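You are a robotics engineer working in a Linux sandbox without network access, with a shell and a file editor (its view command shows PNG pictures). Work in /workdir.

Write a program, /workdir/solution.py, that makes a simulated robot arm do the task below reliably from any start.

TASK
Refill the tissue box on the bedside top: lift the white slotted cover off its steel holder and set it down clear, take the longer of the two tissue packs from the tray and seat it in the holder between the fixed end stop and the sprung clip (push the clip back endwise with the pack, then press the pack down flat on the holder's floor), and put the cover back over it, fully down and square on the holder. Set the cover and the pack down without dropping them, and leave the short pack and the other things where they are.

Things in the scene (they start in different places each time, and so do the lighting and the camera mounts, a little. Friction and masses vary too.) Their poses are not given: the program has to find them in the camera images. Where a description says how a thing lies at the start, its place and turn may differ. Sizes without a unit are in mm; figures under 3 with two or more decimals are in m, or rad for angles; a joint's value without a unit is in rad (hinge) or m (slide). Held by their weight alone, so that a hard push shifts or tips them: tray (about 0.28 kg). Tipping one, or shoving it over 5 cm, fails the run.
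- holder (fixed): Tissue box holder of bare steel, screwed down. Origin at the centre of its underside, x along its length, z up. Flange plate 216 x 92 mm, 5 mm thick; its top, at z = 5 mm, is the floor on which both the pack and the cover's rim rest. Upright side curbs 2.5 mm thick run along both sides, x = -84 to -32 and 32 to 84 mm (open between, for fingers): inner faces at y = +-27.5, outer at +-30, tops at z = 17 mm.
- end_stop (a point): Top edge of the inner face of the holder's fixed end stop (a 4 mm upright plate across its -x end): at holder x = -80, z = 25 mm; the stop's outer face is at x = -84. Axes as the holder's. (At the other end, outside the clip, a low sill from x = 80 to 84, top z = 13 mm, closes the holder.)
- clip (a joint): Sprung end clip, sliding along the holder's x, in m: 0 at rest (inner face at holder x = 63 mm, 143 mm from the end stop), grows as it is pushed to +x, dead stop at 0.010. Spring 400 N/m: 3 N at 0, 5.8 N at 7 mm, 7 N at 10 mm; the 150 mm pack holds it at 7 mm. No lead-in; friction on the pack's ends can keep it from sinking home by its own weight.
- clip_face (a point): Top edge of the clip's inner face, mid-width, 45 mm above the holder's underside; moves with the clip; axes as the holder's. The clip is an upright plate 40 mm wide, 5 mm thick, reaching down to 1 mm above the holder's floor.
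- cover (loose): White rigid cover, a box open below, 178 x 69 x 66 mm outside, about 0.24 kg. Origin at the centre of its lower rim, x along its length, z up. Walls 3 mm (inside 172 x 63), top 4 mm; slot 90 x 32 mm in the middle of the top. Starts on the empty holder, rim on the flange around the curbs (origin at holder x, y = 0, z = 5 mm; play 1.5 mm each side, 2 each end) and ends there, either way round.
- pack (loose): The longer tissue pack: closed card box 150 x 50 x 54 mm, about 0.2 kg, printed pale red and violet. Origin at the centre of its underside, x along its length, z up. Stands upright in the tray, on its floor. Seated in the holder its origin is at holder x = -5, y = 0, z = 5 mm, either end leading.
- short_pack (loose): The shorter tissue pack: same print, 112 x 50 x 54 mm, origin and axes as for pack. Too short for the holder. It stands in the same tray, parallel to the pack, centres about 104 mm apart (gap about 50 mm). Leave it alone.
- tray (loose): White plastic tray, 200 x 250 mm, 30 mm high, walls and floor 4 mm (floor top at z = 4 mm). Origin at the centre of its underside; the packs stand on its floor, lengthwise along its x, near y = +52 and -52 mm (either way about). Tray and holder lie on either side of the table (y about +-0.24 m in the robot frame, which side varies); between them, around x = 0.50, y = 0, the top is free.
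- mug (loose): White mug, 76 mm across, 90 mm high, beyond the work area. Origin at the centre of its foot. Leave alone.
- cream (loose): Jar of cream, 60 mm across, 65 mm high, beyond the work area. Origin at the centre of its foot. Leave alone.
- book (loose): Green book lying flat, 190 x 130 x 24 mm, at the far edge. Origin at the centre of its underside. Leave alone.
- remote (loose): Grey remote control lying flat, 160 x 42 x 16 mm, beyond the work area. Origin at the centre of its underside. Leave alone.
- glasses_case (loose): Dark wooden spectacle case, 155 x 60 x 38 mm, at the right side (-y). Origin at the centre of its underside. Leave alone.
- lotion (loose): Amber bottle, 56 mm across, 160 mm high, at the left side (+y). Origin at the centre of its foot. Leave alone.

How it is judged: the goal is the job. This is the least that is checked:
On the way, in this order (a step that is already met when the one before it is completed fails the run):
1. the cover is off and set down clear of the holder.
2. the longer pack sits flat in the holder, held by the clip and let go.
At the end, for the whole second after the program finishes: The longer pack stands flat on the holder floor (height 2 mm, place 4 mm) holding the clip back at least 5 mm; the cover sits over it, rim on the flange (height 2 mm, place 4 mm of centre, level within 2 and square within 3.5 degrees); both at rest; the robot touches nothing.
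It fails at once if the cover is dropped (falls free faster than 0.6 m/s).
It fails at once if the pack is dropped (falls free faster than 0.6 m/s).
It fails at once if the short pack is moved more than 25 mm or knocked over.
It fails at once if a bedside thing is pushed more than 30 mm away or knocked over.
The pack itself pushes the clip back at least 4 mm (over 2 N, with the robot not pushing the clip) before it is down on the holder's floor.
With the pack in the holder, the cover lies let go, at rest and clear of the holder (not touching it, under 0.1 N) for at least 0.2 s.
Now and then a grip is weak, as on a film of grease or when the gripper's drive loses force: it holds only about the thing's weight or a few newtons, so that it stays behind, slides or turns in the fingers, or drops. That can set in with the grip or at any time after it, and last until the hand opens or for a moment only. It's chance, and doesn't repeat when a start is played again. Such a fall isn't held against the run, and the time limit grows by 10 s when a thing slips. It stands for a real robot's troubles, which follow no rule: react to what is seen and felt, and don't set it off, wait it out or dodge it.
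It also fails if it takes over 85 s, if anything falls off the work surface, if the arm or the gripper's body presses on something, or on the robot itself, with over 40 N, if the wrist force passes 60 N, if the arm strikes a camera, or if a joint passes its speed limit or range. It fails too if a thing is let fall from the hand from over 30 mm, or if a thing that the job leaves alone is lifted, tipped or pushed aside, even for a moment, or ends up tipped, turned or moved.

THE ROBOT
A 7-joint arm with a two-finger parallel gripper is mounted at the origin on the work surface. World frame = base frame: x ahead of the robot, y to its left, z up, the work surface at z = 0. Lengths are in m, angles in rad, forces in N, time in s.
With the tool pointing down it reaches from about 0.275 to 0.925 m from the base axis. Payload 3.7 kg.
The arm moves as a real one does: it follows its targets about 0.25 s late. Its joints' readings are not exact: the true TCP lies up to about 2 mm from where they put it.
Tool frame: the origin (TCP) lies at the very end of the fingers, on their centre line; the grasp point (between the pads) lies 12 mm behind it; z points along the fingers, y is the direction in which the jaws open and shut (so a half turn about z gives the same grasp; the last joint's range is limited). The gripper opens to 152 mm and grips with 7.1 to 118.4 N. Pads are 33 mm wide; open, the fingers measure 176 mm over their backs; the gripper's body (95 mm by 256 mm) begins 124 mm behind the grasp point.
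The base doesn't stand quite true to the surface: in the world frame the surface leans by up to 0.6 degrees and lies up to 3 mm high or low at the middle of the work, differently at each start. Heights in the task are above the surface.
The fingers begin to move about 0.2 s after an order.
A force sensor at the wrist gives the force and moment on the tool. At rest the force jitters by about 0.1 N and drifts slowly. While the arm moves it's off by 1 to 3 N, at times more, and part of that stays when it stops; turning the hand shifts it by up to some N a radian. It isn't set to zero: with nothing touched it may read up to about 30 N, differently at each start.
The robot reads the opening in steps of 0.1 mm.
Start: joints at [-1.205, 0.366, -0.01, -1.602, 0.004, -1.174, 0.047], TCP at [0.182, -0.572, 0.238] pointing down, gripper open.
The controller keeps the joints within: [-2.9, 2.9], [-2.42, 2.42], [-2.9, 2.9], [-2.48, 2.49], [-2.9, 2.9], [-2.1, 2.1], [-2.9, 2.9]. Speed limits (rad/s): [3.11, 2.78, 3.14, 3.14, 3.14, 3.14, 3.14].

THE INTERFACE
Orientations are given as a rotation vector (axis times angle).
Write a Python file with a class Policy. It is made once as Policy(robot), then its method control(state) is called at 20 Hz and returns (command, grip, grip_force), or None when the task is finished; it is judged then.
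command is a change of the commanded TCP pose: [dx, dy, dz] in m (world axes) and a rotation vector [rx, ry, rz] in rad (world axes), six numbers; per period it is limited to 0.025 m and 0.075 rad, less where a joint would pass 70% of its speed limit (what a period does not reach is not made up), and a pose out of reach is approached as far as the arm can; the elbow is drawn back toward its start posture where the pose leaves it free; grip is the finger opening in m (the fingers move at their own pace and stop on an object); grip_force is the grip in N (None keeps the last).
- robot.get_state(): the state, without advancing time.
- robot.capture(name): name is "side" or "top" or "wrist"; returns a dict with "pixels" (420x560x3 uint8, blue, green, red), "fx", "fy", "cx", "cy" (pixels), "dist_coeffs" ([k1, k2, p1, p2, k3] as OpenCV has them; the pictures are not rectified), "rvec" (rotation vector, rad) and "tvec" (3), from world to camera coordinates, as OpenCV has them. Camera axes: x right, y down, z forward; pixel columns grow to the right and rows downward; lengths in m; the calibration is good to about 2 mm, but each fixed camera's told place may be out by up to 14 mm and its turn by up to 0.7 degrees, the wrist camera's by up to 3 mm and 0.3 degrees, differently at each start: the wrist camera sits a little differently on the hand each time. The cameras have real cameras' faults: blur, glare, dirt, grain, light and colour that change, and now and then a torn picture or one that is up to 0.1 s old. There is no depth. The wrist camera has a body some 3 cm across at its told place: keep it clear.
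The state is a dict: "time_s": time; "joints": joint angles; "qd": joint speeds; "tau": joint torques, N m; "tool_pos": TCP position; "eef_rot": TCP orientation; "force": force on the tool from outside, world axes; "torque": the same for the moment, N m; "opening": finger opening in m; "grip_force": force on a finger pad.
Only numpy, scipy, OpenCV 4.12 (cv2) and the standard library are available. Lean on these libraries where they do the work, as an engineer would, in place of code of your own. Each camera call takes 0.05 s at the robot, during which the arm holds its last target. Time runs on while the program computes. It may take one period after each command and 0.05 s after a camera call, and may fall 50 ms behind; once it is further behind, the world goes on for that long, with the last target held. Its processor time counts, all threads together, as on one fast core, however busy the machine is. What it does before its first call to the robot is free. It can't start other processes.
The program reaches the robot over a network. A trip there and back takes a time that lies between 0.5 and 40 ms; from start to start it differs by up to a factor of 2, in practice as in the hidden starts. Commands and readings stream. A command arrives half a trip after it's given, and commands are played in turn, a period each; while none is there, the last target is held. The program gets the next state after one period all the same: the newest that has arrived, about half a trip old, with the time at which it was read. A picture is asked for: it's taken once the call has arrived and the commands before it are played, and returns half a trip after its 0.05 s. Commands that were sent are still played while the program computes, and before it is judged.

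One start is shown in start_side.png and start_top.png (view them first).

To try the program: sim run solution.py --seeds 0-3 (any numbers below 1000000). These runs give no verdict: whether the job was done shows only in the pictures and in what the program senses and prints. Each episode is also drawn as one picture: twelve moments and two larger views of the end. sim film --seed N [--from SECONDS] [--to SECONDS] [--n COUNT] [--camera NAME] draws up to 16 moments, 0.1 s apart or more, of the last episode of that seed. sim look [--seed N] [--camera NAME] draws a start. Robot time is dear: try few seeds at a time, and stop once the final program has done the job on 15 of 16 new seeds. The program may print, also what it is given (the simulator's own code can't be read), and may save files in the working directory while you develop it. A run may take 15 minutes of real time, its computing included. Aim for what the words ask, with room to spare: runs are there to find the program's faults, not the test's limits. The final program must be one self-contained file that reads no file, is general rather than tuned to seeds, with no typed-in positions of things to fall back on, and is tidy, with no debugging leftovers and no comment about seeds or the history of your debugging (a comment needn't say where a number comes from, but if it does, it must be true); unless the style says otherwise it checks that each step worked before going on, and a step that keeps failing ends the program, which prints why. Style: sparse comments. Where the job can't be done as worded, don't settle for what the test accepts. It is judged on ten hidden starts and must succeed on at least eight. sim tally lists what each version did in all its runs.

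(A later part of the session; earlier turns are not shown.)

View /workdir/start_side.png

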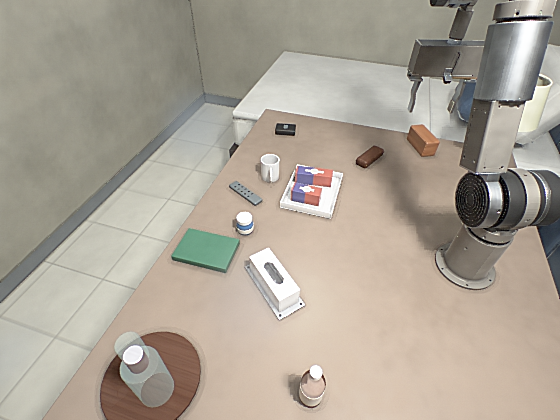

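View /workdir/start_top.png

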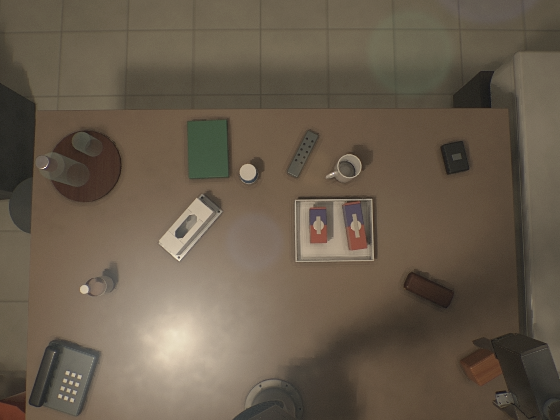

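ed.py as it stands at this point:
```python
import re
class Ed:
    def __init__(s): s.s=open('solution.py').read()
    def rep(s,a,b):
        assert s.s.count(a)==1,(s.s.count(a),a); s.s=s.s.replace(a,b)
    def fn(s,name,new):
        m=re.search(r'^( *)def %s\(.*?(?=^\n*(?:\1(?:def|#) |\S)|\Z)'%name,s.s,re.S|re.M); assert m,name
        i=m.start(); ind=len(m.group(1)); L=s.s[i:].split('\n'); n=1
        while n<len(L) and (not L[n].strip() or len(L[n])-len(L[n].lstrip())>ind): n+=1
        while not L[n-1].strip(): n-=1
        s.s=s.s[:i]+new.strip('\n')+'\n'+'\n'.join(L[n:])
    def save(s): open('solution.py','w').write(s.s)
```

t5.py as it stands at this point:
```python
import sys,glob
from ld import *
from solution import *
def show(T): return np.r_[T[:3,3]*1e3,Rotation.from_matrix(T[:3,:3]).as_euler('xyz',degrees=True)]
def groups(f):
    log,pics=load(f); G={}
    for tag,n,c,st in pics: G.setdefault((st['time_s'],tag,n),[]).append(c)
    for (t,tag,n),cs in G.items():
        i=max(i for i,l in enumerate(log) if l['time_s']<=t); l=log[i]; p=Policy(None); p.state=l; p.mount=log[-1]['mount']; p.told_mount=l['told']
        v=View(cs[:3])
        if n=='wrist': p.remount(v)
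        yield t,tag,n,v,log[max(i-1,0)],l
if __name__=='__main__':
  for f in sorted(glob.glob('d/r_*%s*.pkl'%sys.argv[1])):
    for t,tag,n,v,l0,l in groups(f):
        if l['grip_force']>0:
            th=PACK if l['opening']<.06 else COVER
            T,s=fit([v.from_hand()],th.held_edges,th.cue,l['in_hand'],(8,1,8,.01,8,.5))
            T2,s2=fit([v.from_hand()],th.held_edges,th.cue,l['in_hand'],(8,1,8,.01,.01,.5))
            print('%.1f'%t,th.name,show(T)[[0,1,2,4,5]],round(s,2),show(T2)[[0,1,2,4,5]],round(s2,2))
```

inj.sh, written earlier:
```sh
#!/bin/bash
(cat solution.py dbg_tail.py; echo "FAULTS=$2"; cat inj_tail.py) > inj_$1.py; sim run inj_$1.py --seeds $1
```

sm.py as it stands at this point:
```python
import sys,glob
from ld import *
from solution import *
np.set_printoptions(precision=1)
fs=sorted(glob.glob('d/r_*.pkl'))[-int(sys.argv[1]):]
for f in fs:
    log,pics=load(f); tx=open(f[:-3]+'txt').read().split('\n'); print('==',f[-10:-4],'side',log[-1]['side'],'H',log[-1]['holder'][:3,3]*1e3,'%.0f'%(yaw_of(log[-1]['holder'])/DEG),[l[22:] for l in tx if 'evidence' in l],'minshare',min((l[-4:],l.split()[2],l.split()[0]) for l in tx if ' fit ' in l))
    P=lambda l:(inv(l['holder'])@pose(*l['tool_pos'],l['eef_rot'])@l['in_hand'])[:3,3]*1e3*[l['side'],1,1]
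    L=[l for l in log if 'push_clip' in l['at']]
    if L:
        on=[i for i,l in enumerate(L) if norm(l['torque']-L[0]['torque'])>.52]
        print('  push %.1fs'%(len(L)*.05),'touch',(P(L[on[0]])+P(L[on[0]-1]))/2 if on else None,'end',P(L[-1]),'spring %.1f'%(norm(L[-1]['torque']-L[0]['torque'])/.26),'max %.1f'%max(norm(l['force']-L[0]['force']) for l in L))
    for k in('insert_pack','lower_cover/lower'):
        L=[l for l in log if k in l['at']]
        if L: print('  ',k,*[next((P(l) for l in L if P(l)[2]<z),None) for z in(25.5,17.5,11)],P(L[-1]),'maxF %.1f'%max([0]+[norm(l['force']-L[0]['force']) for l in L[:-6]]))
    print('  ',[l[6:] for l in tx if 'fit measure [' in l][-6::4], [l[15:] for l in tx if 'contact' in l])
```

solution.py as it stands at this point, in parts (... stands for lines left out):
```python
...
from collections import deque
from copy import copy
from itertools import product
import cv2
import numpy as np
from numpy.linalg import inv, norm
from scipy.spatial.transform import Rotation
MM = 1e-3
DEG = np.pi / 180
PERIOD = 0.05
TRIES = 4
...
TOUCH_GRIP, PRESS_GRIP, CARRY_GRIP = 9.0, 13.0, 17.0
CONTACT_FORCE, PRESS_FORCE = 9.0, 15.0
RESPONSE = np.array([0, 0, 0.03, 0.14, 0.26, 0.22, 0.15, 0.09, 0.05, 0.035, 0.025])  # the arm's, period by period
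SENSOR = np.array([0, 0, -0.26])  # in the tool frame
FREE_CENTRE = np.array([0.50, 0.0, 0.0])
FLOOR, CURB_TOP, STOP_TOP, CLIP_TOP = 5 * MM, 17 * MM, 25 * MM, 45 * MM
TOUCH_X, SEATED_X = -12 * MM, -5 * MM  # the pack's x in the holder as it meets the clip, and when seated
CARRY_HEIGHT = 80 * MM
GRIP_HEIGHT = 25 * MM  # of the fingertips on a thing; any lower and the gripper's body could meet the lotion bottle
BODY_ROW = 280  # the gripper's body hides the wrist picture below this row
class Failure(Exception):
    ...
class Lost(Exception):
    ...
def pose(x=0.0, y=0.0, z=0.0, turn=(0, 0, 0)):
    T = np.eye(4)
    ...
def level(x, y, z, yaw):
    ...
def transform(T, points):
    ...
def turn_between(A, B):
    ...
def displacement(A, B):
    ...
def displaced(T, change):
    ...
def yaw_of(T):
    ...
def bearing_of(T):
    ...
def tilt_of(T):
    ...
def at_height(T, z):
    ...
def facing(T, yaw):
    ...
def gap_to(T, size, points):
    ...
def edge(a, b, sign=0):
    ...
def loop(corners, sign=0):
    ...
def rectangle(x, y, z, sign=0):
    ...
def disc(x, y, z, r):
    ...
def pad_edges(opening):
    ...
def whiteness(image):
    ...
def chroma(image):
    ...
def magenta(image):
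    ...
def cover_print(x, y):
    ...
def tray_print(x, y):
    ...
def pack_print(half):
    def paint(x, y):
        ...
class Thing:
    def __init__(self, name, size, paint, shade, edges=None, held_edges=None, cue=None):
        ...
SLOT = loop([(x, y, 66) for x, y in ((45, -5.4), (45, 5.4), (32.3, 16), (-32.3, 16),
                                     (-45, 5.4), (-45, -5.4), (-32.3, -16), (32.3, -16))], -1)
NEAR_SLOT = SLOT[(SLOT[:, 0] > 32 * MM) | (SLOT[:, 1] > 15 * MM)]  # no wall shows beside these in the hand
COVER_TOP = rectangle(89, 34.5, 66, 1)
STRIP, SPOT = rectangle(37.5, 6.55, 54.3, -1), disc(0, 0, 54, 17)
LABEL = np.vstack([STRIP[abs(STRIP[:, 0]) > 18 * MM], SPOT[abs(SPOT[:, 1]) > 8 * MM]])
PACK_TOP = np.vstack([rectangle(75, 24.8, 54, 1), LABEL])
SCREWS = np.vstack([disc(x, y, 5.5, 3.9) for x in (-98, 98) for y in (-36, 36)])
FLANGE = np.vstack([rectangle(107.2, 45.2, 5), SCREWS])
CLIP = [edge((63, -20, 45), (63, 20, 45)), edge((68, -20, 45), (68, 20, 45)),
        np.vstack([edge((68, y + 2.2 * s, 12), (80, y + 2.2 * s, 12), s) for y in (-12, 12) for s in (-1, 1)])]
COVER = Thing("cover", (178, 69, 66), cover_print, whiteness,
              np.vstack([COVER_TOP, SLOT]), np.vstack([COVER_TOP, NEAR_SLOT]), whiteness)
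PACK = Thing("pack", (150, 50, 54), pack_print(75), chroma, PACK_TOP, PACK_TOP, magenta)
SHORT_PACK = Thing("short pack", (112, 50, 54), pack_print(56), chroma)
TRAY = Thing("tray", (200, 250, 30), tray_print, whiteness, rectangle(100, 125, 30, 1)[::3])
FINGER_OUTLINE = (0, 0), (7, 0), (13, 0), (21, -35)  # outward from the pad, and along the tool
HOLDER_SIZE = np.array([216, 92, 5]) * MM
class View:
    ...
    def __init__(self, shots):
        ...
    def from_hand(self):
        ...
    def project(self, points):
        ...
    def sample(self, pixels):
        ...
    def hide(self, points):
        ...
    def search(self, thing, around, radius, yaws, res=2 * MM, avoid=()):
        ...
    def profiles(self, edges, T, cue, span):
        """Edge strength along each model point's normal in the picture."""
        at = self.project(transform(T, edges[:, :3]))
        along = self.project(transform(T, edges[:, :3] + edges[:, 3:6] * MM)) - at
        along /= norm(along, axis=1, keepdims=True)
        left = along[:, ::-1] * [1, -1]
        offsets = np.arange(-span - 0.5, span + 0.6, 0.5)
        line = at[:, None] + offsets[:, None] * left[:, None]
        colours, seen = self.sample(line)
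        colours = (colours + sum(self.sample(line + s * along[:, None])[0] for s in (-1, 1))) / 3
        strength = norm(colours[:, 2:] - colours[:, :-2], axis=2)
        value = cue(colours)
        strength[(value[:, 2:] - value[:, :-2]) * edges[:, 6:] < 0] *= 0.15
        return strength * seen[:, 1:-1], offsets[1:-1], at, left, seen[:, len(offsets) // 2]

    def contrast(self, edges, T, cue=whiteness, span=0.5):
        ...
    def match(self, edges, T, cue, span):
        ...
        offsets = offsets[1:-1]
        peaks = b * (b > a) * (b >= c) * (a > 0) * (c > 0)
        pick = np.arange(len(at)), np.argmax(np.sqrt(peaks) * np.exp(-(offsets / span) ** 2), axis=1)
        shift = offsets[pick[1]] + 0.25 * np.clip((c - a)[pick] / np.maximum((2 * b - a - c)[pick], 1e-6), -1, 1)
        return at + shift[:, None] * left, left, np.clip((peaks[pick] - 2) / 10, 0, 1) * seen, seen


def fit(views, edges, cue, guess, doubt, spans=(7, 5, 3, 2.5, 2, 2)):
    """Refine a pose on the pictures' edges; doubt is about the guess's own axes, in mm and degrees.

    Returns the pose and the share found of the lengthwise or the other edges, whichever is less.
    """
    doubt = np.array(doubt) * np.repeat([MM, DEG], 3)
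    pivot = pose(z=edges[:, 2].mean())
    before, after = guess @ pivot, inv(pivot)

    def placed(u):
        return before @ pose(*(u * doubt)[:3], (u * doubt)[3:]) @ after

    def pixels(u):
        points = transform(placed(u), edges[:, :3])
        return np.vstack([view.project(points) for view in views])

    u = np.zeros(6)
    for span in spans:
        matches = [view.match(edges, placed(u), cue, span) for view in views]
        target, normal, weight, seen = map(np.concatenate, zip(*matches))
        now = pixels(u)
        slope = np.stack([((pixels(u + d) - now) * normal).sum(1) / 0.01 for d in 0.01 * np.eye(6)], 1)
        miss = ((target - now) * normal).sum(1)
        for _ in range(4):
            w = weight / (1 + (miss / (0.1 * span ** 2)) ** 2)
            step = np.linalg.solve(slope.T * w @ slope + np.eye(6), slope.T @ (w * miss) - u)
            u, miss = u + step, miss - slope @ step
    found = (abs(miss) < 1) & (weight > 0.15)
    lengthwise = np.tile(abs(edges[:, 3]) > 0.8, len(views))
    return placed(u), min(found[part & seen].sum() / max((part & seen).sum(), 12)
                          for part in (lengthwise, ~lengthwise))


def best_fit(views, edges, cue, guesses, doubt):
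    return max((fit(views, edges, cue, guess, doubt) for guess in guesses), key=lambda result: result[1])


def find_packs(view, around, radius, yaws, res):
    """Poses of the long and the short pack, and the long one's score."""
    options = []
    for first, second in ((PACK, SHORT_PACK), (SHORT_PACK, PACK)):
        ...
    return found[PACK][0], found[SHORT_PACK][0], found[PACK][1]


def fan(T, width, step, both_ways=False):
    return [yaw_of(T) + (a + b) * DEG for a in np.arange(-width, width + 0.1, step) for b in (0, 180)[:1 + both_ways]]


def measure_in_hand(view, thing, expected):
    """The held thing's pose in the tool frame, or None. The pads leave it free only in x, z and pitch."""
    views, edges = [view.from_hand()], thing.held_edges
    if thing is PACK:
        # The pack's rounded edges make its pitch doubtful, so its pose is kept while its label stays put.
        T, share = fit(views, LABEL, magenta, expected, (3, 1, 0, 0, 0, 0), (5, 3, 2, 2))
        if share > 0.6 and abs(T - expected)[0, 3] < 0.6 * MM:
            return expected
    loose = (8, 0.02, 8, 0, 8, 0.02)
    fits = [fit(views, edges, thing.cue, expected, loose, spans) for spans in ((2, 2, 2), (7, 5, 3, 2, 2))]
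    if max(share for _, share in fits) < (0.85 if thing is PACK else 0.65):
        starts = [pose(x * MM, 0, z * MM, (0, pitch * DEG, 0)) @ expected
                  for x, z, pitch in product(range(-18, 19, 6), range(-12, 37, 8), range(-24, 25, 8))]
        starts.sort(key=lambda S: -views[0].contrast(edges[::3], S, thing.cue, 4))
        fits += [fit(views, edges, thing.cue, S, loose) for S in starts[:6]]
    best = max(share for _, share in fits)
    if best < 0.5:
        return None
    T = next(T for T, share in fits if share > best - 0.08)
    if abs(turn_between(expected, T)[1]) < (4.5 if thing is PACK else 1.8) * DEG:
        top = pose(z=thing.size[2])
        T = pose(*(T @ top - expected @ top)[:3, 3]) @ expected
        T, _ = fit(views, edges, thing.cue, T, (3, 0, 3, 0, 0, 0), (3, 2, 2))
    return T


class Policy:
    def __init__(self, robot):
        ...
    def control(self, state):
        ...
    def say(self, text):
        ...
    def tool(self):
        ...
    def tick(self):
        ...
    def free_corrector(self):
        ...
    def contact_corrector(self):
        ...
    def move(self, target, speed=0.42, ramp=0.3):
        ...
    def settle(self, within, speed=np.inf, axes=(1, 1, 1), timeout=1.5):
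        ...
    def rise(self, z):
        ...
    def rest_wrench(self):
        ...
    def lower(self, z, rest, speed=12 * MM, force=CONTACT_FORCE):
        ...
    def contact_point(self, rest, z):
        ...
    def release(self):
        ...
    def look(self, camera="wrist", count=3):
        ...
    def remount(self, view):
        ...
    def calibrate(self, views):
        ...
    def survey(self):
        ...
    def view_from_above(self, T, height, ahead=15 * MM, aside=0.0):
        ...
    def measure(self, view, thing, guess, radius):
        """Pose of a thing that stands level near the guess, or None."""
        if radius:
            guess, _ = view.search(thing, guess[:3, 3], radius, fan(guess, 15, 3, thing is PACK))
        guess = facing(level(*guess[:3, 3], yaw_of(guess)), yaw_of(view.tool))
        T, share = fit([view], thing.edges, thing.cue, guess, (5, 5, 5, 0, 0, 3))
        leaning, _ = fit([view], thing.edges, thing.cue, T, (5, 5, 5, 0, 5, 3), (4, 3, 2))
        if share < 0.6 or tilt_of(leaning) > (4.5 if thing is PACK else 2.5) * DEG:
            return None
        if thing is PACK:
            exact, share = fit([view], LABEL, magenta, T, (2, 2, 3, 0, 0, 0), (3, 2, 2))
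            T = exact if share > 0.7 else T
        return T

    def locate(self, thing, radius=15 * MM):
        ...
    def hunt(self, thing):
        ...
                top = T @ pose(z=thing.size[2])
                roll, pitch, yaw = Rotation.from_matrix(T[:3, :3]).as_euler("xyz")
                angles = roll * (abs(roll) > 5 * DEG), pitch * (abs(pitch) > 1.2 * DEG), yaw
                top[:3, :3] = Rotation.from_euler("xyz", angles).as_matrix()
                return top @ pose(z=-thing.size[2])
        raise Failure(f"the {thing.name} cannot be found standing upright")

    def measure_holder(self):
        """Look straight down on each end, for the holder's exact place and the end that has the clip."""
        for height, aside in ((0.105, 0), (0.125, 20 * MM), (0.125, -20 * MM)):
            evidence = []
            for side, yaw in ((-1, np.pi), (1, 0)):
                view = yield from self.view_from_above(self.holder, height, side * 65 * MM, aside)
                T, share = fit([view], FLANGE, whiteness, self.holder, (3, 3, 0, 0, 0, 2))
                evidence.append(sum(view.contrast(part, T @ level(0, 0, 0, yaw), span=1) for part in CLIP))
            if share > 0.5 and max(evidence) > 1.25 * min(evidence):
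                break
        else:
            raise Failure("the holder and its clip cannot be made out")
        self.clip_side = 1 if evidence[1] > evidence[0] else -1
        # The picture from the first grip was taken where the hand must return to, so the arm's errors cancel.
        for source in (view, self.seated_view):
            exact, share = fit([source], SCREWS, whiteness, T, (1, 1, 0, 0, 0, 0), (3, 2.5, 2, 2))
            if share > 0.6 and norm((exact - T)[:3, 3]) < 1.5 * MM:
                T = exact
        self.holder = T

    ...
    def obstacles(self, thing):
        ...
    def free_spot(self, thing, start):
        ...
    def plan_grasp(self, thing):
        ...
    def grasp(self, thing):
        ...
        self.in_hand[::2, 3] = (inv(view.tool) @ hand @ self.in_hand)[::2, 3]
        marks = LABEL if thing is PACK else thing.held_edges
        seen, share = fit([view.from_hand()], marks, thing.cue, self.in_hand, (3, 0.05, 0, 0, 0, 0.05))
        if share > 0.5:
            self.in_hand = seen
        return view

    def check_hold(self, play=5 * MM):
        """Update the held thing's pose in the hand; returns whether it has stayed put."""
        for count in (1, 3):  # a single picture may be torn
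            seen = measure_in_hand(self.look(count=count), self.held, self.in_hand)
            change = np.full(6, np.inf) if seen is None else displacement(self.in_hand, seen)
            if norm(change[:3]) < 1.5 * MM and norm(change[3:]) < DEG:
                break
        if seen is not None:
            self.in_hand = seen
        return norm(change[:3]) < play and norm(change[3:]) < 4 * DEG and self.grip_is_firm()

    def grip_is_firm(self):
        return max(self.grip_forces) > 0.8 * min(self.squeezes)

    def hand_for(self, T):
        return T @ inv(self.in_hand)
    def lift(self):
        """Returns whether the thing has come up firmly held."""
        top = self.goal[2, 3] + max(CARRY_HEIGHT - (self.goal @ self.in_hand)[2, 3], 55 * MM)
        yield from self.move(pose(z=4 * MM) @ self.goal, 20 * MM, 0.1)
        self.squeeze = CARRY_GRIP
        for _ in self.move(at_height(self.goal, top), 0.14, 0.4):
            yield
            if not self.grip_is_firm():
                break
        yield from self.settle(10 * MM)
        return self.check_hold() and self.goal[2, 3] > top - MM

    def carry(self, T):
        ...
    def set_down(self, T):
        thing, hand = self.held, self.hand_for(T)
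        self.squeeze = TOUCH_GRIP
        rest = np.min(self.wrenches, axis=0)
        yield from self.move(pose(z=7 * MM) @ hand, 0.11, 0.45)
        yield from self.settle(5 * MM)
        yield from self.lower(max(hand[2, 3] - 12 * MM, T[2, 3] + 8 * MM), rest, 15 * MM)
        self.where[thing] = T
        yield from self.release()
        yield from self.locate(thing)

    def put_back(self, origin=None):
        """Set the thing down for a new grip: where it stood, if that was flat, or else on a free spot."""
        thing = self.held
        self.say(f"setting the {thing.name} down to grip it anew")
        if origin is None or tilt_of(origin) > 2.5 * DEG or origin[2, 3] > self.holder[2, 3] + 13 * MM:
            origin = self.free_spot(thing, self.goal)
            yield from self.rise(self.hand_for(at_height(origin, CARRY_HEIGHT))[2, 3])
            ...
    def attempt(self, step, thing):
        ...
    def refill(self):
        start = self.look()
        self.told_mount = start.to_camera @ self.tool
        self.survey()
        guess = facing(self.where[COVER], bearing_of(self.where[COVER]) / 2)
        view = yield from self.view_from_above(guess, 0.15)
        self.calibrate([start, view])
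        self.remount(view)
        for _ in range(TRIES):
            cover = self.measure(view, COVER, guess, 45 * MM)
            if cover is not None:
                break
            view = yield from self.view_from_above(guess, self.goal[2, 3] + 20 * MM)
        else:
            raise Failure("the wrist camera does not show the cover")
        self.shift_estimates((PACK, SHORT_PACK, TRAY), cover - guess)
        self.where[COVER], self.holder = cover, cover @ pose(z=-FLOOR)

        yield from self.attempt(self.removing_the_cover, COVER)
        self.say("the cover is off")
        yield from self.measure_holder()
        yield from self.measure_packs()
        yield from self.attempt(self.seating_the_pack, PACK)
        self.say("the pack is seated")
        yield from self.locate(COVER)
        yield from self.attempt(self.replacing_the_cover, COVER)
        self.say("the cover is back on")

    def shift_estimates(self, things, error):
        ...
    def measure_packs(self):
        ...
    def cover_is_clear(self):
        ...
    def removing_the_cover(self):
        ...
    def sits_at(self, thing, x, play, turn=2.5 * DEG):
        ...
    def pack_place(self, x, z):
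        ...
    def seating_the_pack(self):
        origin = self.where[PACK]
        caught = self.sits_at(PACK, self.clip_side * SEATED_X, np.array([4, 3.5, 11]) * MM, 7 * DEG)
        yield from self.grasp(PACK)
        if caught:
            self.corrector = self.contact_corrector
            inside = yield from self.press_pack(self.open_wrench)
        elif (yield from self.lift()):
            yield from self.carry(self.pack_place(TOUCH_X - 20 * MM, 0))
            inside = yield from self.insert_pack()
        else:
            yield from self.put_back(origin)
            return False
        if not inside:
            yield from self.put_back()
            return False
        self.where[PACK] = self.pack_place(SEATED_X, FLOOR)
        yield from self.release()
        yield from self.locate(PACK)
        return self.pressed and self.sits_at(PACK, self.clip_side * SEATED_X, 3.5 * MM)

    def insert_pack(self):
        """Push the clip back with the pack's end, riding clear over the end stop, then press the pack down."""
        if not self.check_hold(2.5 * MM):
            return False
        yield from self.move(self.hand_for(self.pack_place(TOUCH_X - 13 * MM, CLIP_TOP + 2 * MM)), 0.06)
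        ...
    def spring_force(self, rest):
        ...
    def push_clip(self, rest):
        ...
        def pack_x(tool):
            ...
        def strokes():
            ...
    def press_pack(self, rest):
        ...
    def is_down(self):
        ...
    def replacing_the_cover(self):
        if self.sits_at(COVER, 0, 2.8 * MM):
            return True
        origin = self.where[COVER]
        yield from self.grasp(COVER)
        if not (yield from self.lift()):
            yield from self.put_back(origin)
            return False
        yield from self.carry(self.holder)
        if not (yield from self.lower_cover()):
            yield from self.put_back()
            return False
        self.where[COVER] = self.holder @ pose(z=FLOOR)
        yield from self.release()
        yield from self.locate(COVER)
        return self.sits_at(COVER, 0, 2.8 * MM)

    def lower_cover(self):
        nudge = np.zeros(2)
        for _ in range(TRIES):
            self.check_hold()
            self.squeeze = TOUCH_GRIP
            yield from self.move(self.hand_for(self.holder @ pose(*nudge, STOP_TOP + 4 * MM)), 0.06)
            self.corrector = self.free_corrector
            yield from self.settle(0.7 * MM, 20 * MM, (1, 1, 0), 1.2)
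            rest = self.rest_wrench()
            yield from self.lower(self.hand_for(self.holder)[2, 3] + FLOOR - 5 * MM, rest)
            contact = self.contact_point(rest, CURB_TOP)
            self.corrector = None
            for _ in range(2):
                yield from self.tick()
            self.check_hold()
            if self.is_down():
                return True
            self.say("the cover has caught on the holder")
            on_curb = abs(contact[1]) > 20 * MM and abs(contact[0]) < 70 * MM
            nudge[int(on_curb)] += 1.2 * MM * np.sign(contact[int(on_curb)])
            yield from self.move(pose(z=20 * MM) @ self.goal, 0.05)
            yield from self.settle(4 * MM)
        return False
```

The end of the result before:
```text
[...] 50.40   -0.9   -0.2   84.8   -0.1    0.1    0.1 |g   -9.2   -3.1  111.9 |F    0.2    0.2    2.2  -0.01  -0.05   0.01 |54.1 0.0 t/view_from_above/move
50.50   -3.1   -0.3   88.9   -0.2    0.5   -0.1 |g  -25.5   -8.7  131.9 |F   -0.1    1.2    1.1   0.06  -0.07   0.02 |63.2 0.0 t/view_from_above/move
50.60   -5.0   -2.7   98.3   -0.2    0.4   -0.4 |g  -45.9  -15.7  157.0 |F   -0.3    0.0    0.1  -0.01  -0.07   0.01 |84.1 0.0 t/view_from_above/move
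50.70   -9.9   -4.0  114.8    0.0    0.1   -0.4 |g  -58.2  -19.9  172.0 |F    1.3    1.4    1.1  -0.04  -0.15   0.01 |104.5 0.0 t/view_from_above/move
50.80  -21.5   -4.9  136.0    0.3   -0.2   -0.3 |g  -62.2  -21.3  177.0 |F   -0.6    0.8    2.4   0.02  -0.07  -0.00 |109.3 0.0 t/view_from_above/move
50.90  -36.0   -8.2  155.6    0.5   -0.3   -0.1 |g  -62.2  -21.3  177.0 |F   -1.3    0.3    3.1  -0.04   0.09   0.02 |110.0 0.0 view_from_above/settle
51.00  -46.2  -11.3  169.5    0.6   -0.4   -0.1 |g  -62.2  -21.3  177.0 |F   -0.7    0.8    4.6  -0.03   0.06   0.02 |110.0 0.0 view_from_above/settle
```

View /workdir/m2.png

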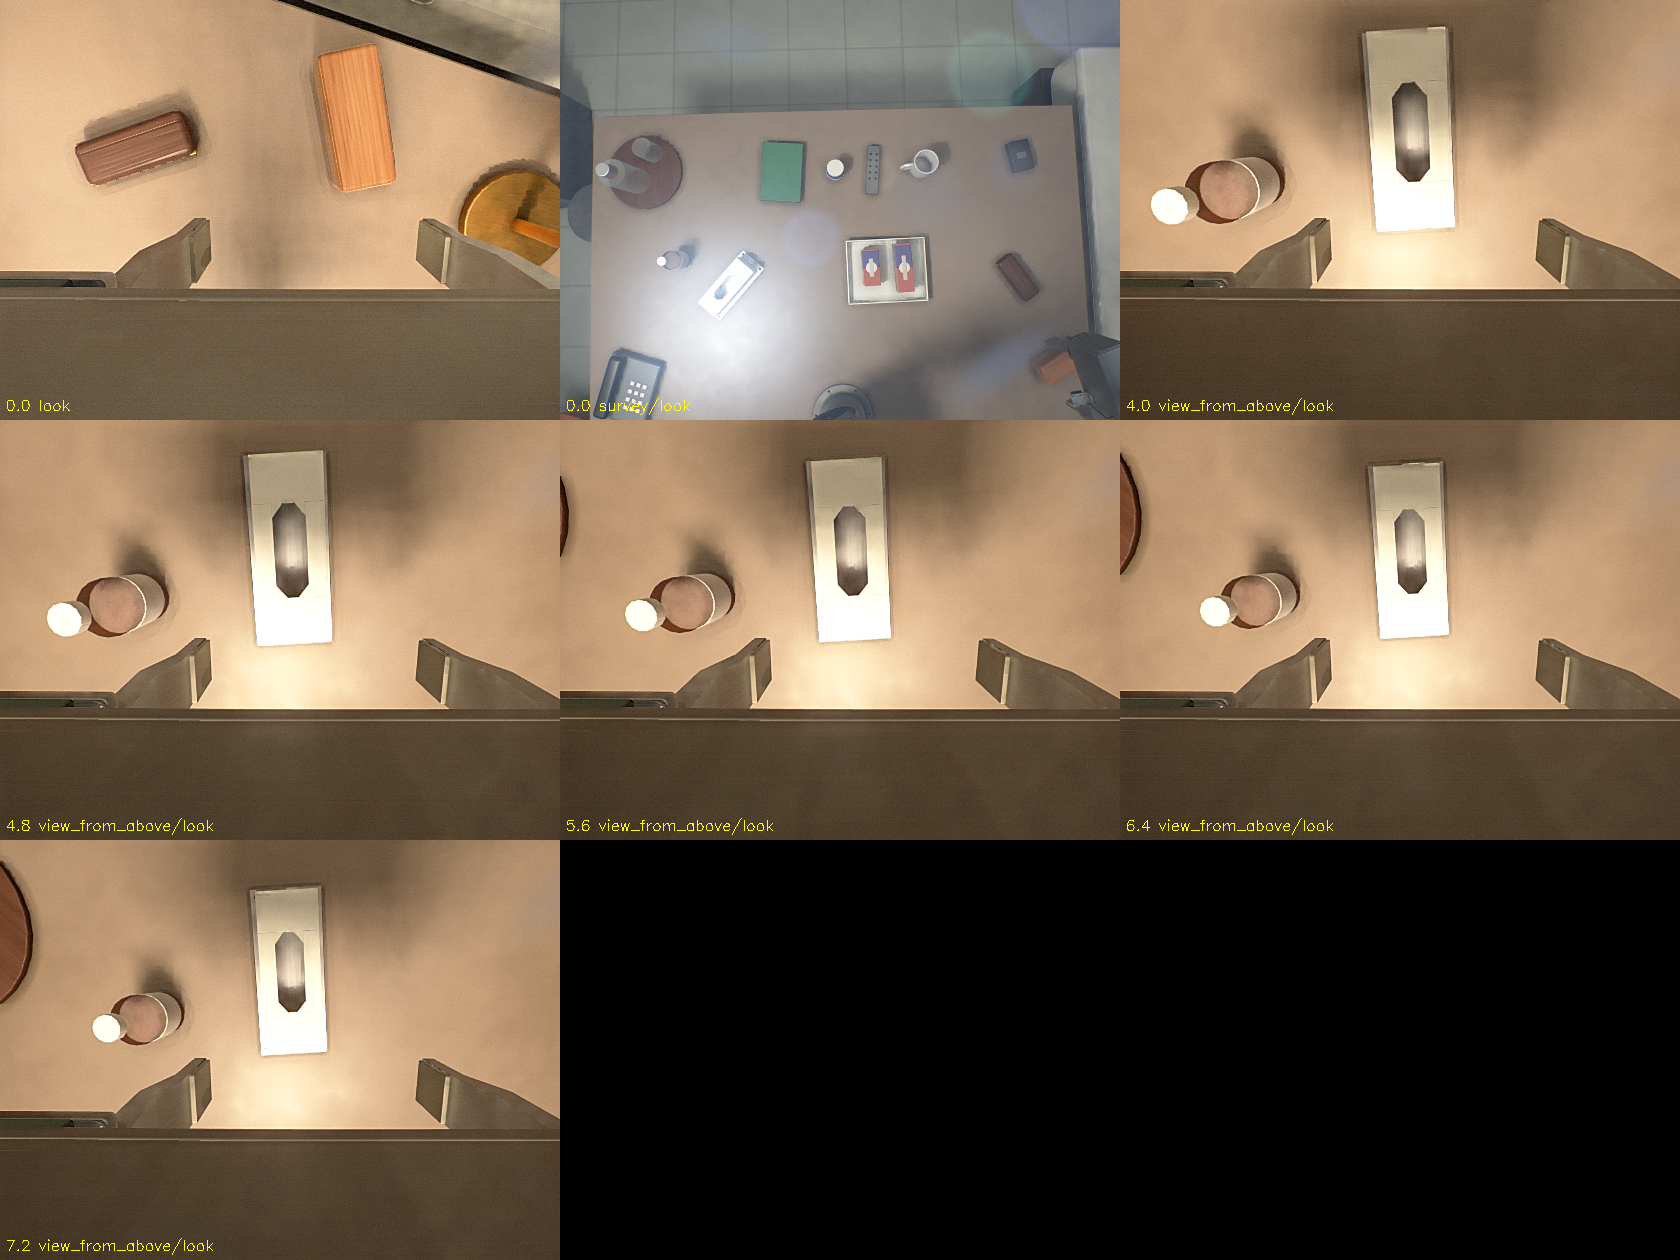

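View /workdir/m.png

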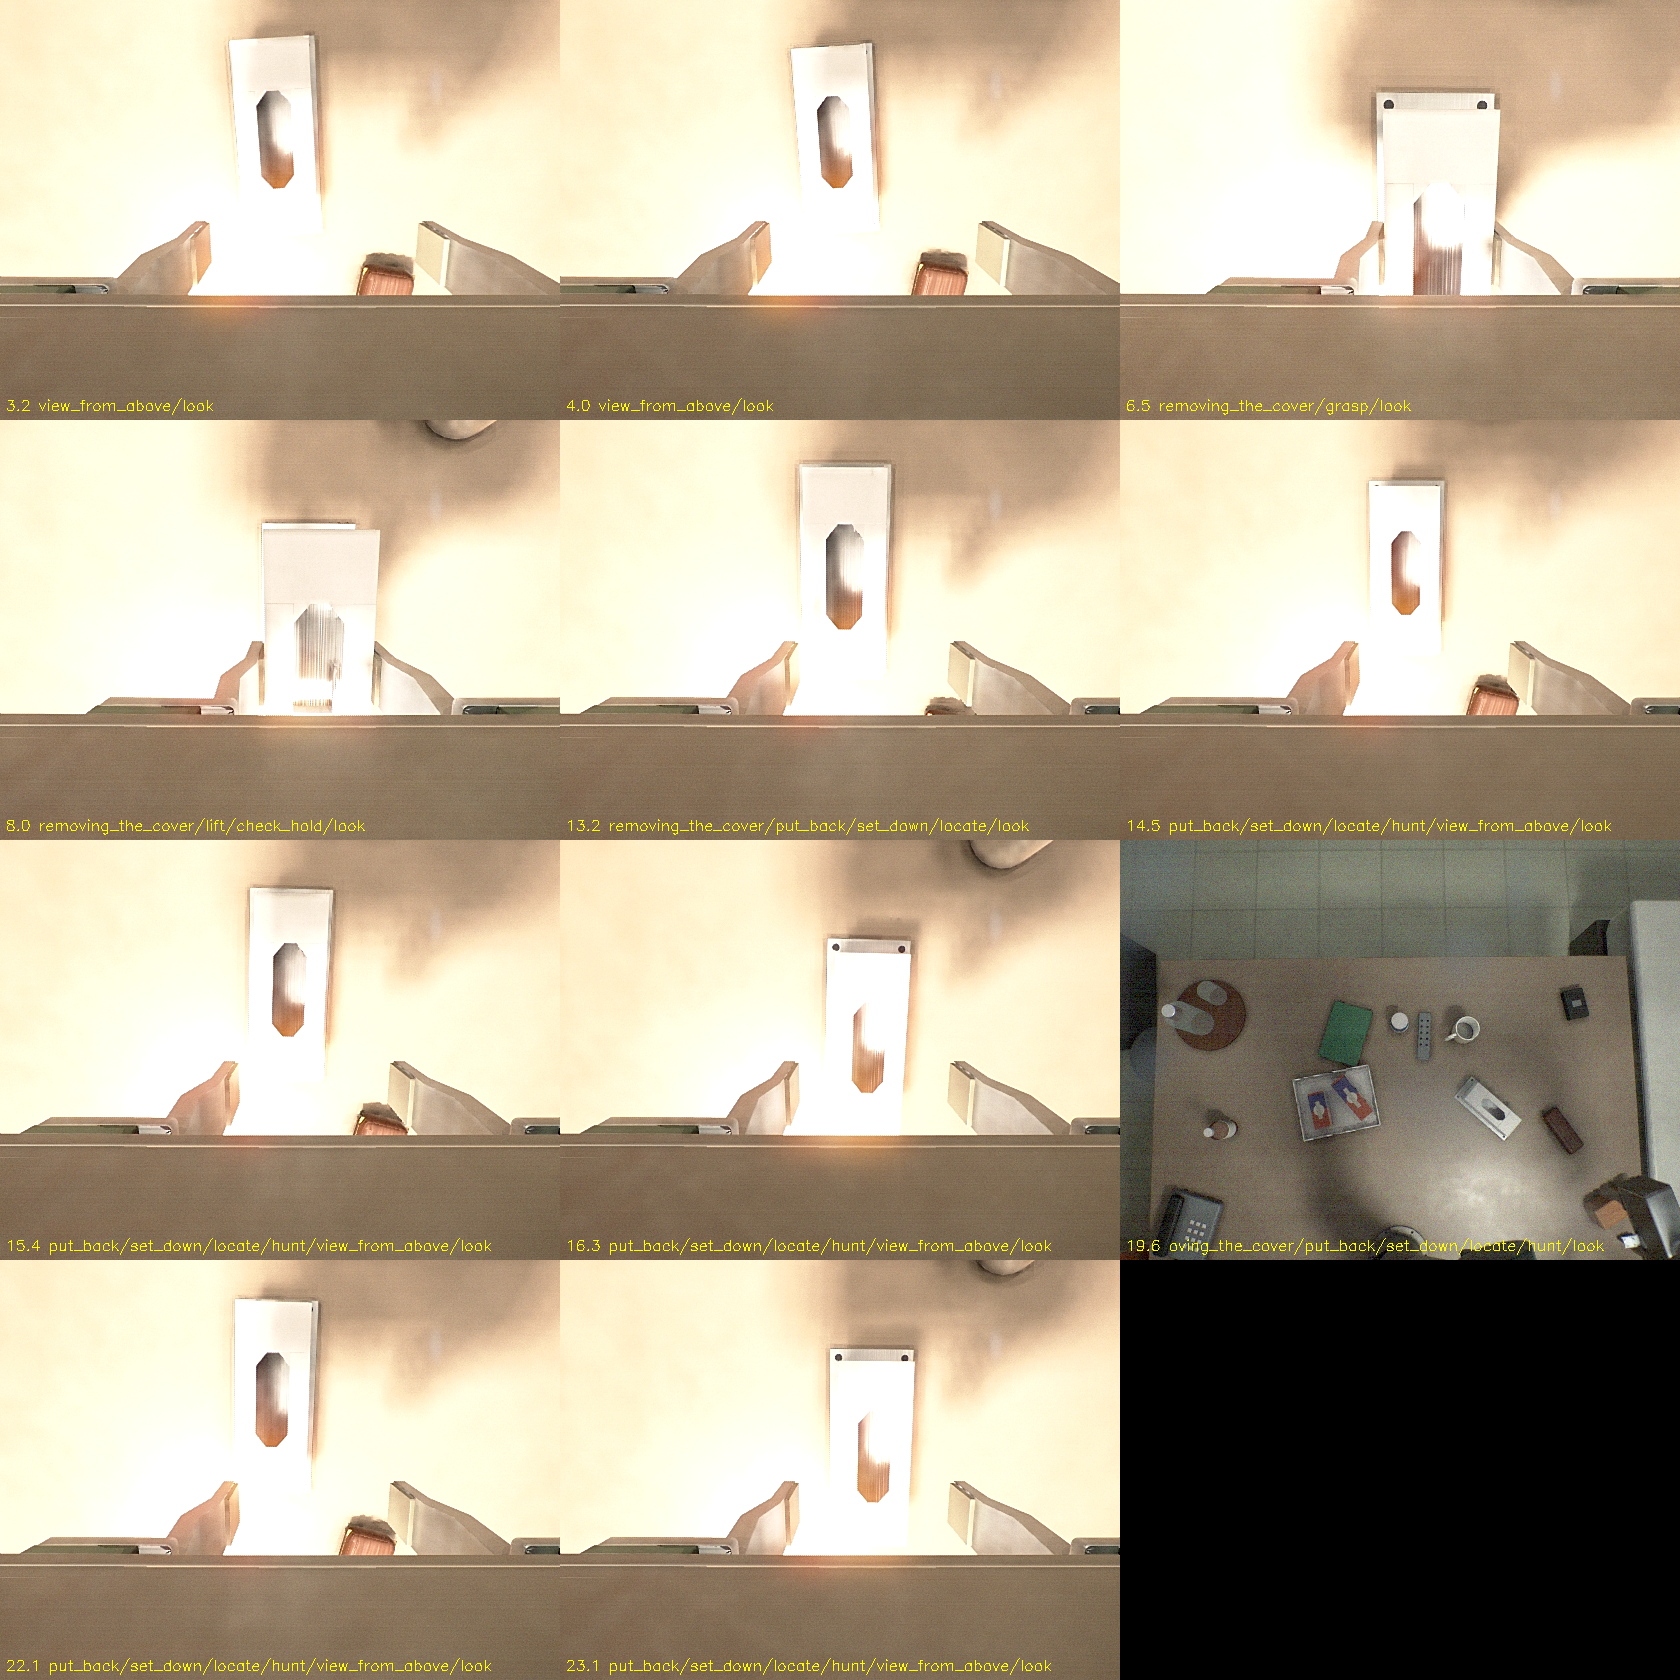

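```bash
cd /workdir; python3 - <<'E'
from ed import *
e=Ed()
e.rep('''        return strength * seen[:, 1:-1], offsets[1:-1], at, left, seen[:, len(offsets) // 2]
''','''        burnt_out = colours[:, abs(offsets) <= 1.5].min((1, 2)) > 240
        return strength * seen[:, 1:-1], offsets[1:-1], at, left, seen[:, len(offsets) // 2] & ~burnt_out
''')
e.rep("< 0] *= 0.15","< 0] *= 0.25")
e.fn('fit','''
def fit(views, edges, cue, guess, doubt, spans=(7, 5, 3, 2.5, 2, 2)):
    """Refine a pose on the pictures' edges; doubt is about the guess's own axes, in mm and degrees.

    A seventh unknown is how far bright parts bloom over their edges.
    Returns the pose and the share found of the lengthwise or the other edges, whichever is less.
    """
    doubt = np.array(doubt) * np.repeat([MM, DEG], 3)
    pivot = pose(z=edges[:, 2].mean())
    before, after = guess @ pivot, inv(pivot)
    bloom = 0.25 * np.tile(edges[:, 6], len(views))

    def placed(u):
        return before @ pose(*u[:3] * doubt[:3], u[3:6] * doubt[3:]) @ after

    def pixels(u):
        points = transform(placed(u), edges[:, :3])
        return np.vstack([view.project(points) for view in views])

    u = np.zeros(7)
    for span in spans:
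        matches = [view.match(edges, placed(u), cue, span) for view in views]
        target, normal, weight, seen = map(np.concatenate, zip(*matches))
        now = pixels(u)
        slopes = [((pixels(u + d) - now) * normal).sum(1) / 0.01 for d in 0.01 * np.eye(6, 7)]
        slope = np.column_stack(slopes + [bloom * (span <= 2)])
        miss = ((target - now) * normal).sum(1) - bloom * u[6]
        for _ in range(4):
            w = weight / (1 + (miss / (0.1 * span ** 2)) ** 2)
            step = np.linalg.solve(slope.T * w @ slope + np.eye(7), slope.T @ (w * miss) - u)
            u, miss = u + step, miss - slope @ step
    found = (abs(miss) < 0.9) & (weight > 0.1)
    lengthwise = np.tile(abs(edges[:, 3]) > 0.8, len(views))
    return placed(u), min(found[part & seen].sum() / max((part & seen).sum(), 12)
                          for part in (lengthwise, ~lengthwise))
''')
e.fn('measure_in_hand','''
def find_screws(view, guess):
    """The holder's pose from the two screws at one end, which stay dark even in glare, or None."""
    screws = SCREWS[SCREWS[:, 0] > 0]
    starts = [guess @ pose(x * MM, y * MM) for x, y in product(range(-10, 11, 2), repeat=2)]
    starts.sort(key=lambda T: -view.contrast(screws[::3], T, span=1))
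    T, share = best_fit([view], screws, whiteness, starts[:3], (8, 8, 8, 0, 0, 4))
    return T if share > 0.7 else None


def measure_in_hand(view, thing, expected):
    """The held thing's pose in the tool frame, or None. The pads leave it free only in x, z and pitch.

    One picture shows well whether it has moved but less well how, so the expected pose is kept while it fits.
    """
    views, edges = [view.from_hand()], thing.held_edges
    T, kept = fit(views, LABEL if thing is PACK else edges, thing.cue, expected, (3, 1, 0, 0, 0, 0.3), (3, 2, 2))
    if abs(T - expected)[0, 3] > 0.6 * MM:
        kept = 0
    if kept > (0.6 if thing is PACK else 0.85):
        return expected
    loose = (8, 0.02, 8, 0, 8, 0.02)
    T, share = fit(views, edges, thing.cue, expected, loose)
    if share < 0.85 and kept < 0.6:
        starts = [pose(x * MM, 0, z * MM, (0, pitch * DEG, 0)) @ expected
                  for x, z, pitch in product(range(-18, 19, 6), range(-12, 37, 8), range(-24, 25, 8))]
        starts.sort(key=lambda S: -views[0].contrast(edges[::3], S, thing.cue, 4))
        T, share = best_fit(views, edges, thing.cue, [expected] + starts[:6], loose)
    if kept > max(0.3, share - 0.15):
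        return expected
    if share < 0.45:
        return None
    if abs(turn_between(expected, T)[1]) < (4.5 if thing is PACK else 2) * DEG:
        top = pose(z=thing.size[2])
        T = pose(*(T @ top - expected @ top)[:3, 3]) @ expected
        T, _ = fit(views, edges, thing.cue, T, (3, 0, 3, 0, 0, 0), (3, 2, 2))
    return T
''')
e.fn('measure_holder','''
    def find_holder(self, start_view):
        """Measure the holder under its cover; on the way, calibrate the wrist camera."""
        rough = guess = facing(self.where[COVER], bearing_of(self.where[COVER]) / 2)
        for aside in (0, 30 * MM, -30 * MM):
            view = yield from self.view_from_above(rough, 0.15, aside=aside)
            if self.mount is None:
                self.calibrate([start_view, view])
                self.remount(view)
            guess, _ = view.search(COVER, rough[:3, 3], 50 * MM, fan(rough, 12, 1.5))
            view = yield from self.view_from_above(guess, 0.11, 85 * MM, aside / 2)
            self.holder = find_screws(view, guess @ pose(z=-FLOOR))
            if self.holder is not None:
                self.where[COVER] = self.holder @ pose(z=FLOOR)
                self.shift_estimates((PACK, SHORT_PACK, TRAY), self.where[COVER] - rough)
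                return
        raise Failure("the wrist camera does not show the cover on its holder")

    def measure_holder(self):
        """Look straight down on each end of the bare holder, for its exact place and the end that has the clip."""
        evidence = np.zeros(2)
        for height, aside in ((0.105, 0), (0.125, 20 * MM), (0.125, -20 * MM)):
            for end, (ahead, yaw) in enumerate(((-65 * MM, np.pi), (65 * MM, 0))):
                view = yield from self.view_from_above(self.holder, height, ahead, aside)
                T, _ = fit([view], SCREWS, whiteness, self.holder, (2, 2, 0, 0, 0, 0), (4, 3, 2, 2))
                evidence[end] += sum(view.contrast(part, T @ level(0, 0, 0, yaw), span=1) for part in CLIP)
            if evidence.max() > 1.25 * evidence.min():
                break
        else:
            raise Failure("the holder's clip cannot be made out")
        self.clip_side = 1 if evidence[1] > evidence[0] else -1
        # The picture from the first grip was taken where the hand must return to, so the arm's errors cancel.
        for source, edges, turn in ((view, FLANGE, 1), (view, SCREWS, 0), (self.seated_view, SCREWS, 0)):
            T, share = fit([source], edges, whiteness, self.holder, (1, 1, 0, 0, 0, turn), (3, 2.5, 2, 2))
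            if share > 0.65 and norm((T - self.holder)[:3, 3]) < 2 * MM:
                self.holder = T
''')
e.s=e.s.replace("rough = guess = facing","rough = facing")
i=e.s.index("        guess = facing(self.where[COVER], bearing_of(self.where[COVER]) / 2)\n        view = yield"); j=e.s.index("        yield from self.attempt(self.removing_the_cover")
e.s=e.s[:i]+"        yield from self.find_holder(start)\n"+e.s[j:]
e.rep('''        leaning, _ = fit([view], thing.edges, thing.cue, T, (5, 5, 5, 0, 5, 3), (4, 3, 2))
        if share < 0.6 or tilt_of(leaning) > (4.5 if thing is PACK else 2.5) * DEG:
''','''        leaning, rival = fit([view], thing.edges, thing.cue, T, (5, 5, 5, 0, 5, 3), (4, 3, 2, 2))
        if share < 0.5 or (tilt_of(leaning) > 4 * DEG and rival > share):
''')
e.rep('''        self.where[COVER] = self.holder @ pose(z=FLOOR)
        yield from self.release()
        yield from self.locate(COVER)
        return self.sits_at(COVER, 0, 2.8 * MM)
''','''        yield from self.release()
        view = self.look()
        seen = measure_in_hand(view, COVER, inv(view.tool) @ self.where[COVER])
        if seen is not None:
            self.where[COVER] = view.tool @ seen
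        yield from self.rise(0.12)
        if seen is None or not self.sits_at(COVER, 0, 2.8 * MM):
            yield from self.locate(COVER)
        return self.sits_at(COVER, 0, 2.8 * MM)
''')
e.rep('''            if self.is_down():
                return True
            self.say("the cover has caught''','''            if self.is_down():
                self.where[COVER] = self.tool @ self.in_hand
                return True
            self.say("the cover has caught''')
e.save()
E
cat > t8.py <<'E'
from t5 import *
import solution
for f in sorted(glob.glob('d/r_*.pkl')):
    o=[]; ih=None
    for t,tag,n,v,l0,l in groups(f):
        H=l['holder']
        if n!='wrist' or t<1: continue
        if tag.endswith('view_from_above/look') and l0['holder'] is None:
            G=facing(l0['where']['cover'],yaw_of(v.tool)); T,s=v.search(COVER,G[:3,3],.05,fan(G,12,1.5)); o+=['srch',round(s,2),show(inv(H)@T)[[0,1,5]] if H is not None else show(T)[[0,1,5]]]
        if H is None: continue
        if 'measure_holder' in tag and (inv(H)@v.tool)[0,3]>-.02 or (f[-10:-4]=='030358' and abs(t-16.3)<.1):
            T=find_screws(v,H@pose(.004,-.005,.004,(0,0,.02))); o+=['scr',None if T is None else show(inv(H)@T)[[0,1,2,5]]]
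        if 'locate/view' in tag:
            th=PACK if 'seating' in tag else COVER; p=Policy(None); T=p.measure(v,th,l['where'][th.name],0); o+=['loc'+th.name[0],None if T is None else round((T-H)[2,3]*1e3,1)]
        if l['grip_force']>0:
            th=PACK if l['opening']<.06 else COVER
            if '/grasp' in tag:
                ih=l['in_hand'].copy()
                if f[-10:-4]=='030358': ih[2,3]=.032
                ih,s=fit([v.from_hand()],LABEL if th is PACK else th.held_edges,th.cue,ih,(3,.05,0,0,0,.05)); o+=['G%.2f'%s]
            else:
                T=measure_in_hand(v,th,ih); o+=['=' if T is ih else None if T is None else (show(T)-show(ih))[[0,2,4]]]; ih=ih if T is None else T
    print(f[-10:-4],*o)
E
python3 t8.py
```

```text
708999 srch 0.91 [-0.5  -0.01 -0.91] G0.98 = locc -0.3 G1.00 = = [ 6.12 -3.63  8.47] = = [-0.46 -1.07  0.  ] locp 4.7 locc -0.8 G1.00 = = = locc 4.8
001132 G0.95 = locc 0.5 G0.97 = = = = locp 5.0 locc 0.8 G0.94 G1.00 = = = locc 5.0
009395 G0.99 = locc -1.0 G1.00 = = = = locp 5.0 locc -0.6 G1.00 = = = locc 4.9
010510 G1.00 = locc -1.9 G0.92 = = = [-0.53 -1.66  0.  ] locp 4.8 locc -2.3 G1.00 = = = locc 4.6
011666 G1.00 [-0.66  1.75  0.  ] locc 1.1 G0.94 = = = = locp 3.3 locc 1.2 G0.98 [-3.73  1.43 -3.31] = = locc 4.9
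708629 srch 0.9 [ 0.56  0.29 -0.25] G0.97 = locc 0.6 scr [ 0.03 -0.58 -0.42  0.3 ] G1.00 = [-0.1   1.88  0.  ] = [-0.2  -1.84  0.  ] locp 4.2 locc 0.8 G0.96 = [-0.2   1.45  0.  ] = locc 4.2
716282 srch 0.96 [ 1.43  0.17 -0.16] G0.99 = locc 1.5 scr [-0.31 -0.39  1.01  0.36] G0.65 = = = [-0.15 -3.42  0.  ] locp 5.0 locc 1.5 G1.00 = = = locc 5.2
720034 srch 0.91 [-0.7   0.39  0.71] G1.00 = locc 0.0 scr [-0.41  0.07 -0.06  0.18] G1.00 = = = = locp 6.3 locc 0.5 G1.00 = = = locc 4.9
720235 srch 0.95 [ 0.35 -0.69  0.41] G0.74 = locc 0.3 scr [-0.87 -0.62  1.47  0.45] G1.00 = = = [-0.27 -2.46  0.  ] locp 5.5 locc 0.3 G1.00 = = = locc 5.3
656781 srch 0.94 [ 0.8  -1.47 -0.72] G0.95 = locc 0.2 scr [-0.11 -0.64 -0.2   0.07] G0.92 = = [16.58 11.    9.23] locp -1.3 G0.92 = = [-1.11  2.04 -8.53] locp -1.6 G0.92 = = [-1.8  -1.51 -9.22] locp -1.2 G0.92 = = [-1.03 -0.82 -8.21] locp -1.6
950355 srch 0.94 [ 0.81 -1.47 -0.72] G0.95 = locc 0.2 scr [-0.09 -0.46 -0.17  0.09] G0.92 = = locp -1.4 G0.92 = = = = locp 3.5 locc -0.3 G1.00 = [-0.22  5.58  0.  ]
094246 srch 0.92 [-0.98  0.52 -0.11] G0.96 =
289822 srch 0.93 [ 0.05 -0.39  0.29] G0.97 = locc -0.1 scr [-0.07 -0.3   0.24  0.07] G1.00 [-0.43  6.33  0.  ] locp 3.8 G1.00 = G1.00 = = = = locp 5.0 locc -0.3 G1.00 = = = locc 5.6
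912290 srch 0.53 [409.8  344.98 -42.  ] srch 0.53 [408.32 346.32 -42.  ] srch 0.53 [408.32 346.32 -42.  ] srch 0.54 [406.83 347.66 -42.  ] srch 0.57 [406.83 347.66 -42.  ]
942513 srch 0.9 [1.06 1.13 0.47] G0.98 = locc -0.7 scr [-0.15 -0.26  0.58  0.01] G1.00 = = G1.00 = = = = locp 4.4 locc -0.8 G1.00 = =
030358 srch 0.64 [ 457.76 -295.51   49.5 ] srch 0.66 [0.61 0.79 0.8 ] G0.60 = locc 5.7 scr [ 1.34 -0.19 -6.36 -0.3 ]
```

```bash
cd /workdir; python3 - <<'E'
from ed import *
e=Ed()
e.fn('check_hold','''
    def check_hold(self, play=5 * MM):
        """Update the held thing's pose in the hand; returns whether it has stayed put, firmly held."""
        seen = measure_in_hand(self.look(count=1), self.held, self.in_hand)
        if seen is not self.in_hand:  # a single picture may be torn
            seen = measure_in_hand(self.look(), self.held, self.in_hand)
        if seen is None:
            return False
        change, self.in_hand = displacement(self.in_hand, seen), seen
        return norm(change[:3]) < play and norm(change[3:]) < 4 * DEG and self.grip_is_firm()
''')
e.save()
E
sed -i "s/^for f in fs:/for f in fs:\n    if load(f)[0][-1]['holder'] is None: continue/" sm.py
./inj.sh 120 "[]" > o8 & ./inj.sh 116 "[]" > o9 & ./inj.sh 11 "[('removing_the_cover/lift',14),('press_pack/lower',6),('lower_cover/move',14)]" > o10; wait; cat o8 o9 o10; python3 sm.py 3
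```

```text
seed 120: ran (85.16 s, 0.65 s of it while the program computed)
  peaks (forces smoothed over 0.04 s; joint_speed as a share of its limit): {'wrist_N': 27.7, 'joint_speed': 0.35}
  printed:
    d/r_1799219967516881
     13.9 s  the cover is off
     31.6 s  the pack has not gone down flat
     33.6 s  setting the pack down to grip it anew
     58.4 s  the pack has not gone down flat
     58.4 s  setting the pack down to grip it anew
     74.3 s  the pack does not hold the clip back
     76.2 s  setting the pack down to grip it anew
     83.4 s  giving up: seating the pack failed 4 times
seed 120 drawn, picture: /workdir/pics/film_23_120.png
1 run
seed 116: ran (58.51 s, 0.36 s of it while the program computed)
  peaks (forces smoothed over 0.04 s; joint_speed as a share of its limit): {'wrist_N': 28.71, 'joint_speed': 0.52}
  printed:
    d/r_1799219967517855
     15.0 s  the cover is off
     37.5 s  the pack is seated
     42.8 s  the cover is not in the hand
     57.2 s  the cover is back on
seed 116 drawn, picture: /workdir/pics/film_24_116.png
1 run
seed 11: stopped at 57.05 s: the force at the wrist passed 60 N (57.05 s, 0.69 s of it while the program computed)
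  peaks (forces smoothed over 0.04 s; joint_speed as a share of its limit): {'wrist_N': 60.22, 'joint_speed': 0.23}
  printed:
    d/r_1799219967517176
      7.7 s  INJECT removing_the_cover/lift
      8.2 s  setting the cover down to grip it anew
      8.8 s  the cover is not in the hand
     21.8 s  the cover is off
     38.3 s  INJECT press_pack/lower
     48.9 s  the pack is seated
     56.5 s  INJECT lower_cover/move
seed 11 drawn, picture: /workdir/pics/film_22_11.png
1 run
== 516881 side 1 H [ 459.4 -295.8   -1.5] 48 ['[ 4.16 20.67]'] minshare ('0.20', '<genexpr>', '18.7')
  push 7.0s touch [-10.7  -0.4  36.4] end [-3.7 -0.  29.6] spring 5.0 max 6.8
   insert_pack [-1.1  0.1 25.2] [-2.  -0.4 17. ] [-2.1  0.  10.6] [-12.9   0.9  38.6] maxF 27.8
   ['  fit measure [359.21 -61.19  -0.92   0.     0.    48.83] 0.94', '  fit measure [357.5  -62.68   1.52   0.     2.8   48.83] 0.83'] []
== 517176 side 1 H [581.7 231.4  -4.1] 38 ['[ 9.5  21.86]'] minshare ('0.05', 'measure_in_hand', '8.2')
  push 2.4s touch [-12.6  -0.4  37.7] end [-4.1  0.2 28.8] spring 7.0 max 6.6
   insert_pack [-3.2 -0.1 25.3] [ 0.8 -0.2 17.4] [-5.2  0.1 10.7] [-4.5 -0.   0.3] maxF 7.6
   ['  fit measure [-5.66  0.36  2.88  0.    0.    0.17] 1.00', '  fit measure [389.59  79.77  -4.98   0.     0.    38.28] 1.00'] []
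== 517855 side -1 H [409.  344.8   3.2] -42 ['[21.76  8.06]'] minshare ('0.39', '<genexpr>', '20.2')
  push 2.5s touch [-11.5  -0.5  36.6] end [-3.3  0.  28.6] spring 6.9 max 6.8
   insert_pack [-2.1  0.2 25.4] [-2.9  0.2 17.2] [-2.7 -0.  10.5] [-2.5  0.   3.3] maxF 8.1
   lower_cover/lower [-0.3 -0.4 25. ] [-0.3 -0.6 17.4] [-0.3 -0.3 10.7] [-0.3 -0.7  3.6] maxF 1.3
   ['  fit measure [ 452.34 -200.92    4.73    0.      0.      3.57] 1.00', '  fit measure [530.23 119.25   1.95   0.     0.   -71.77] 1.00'] [' [ 1.82 -5.41 17.  ]']
```

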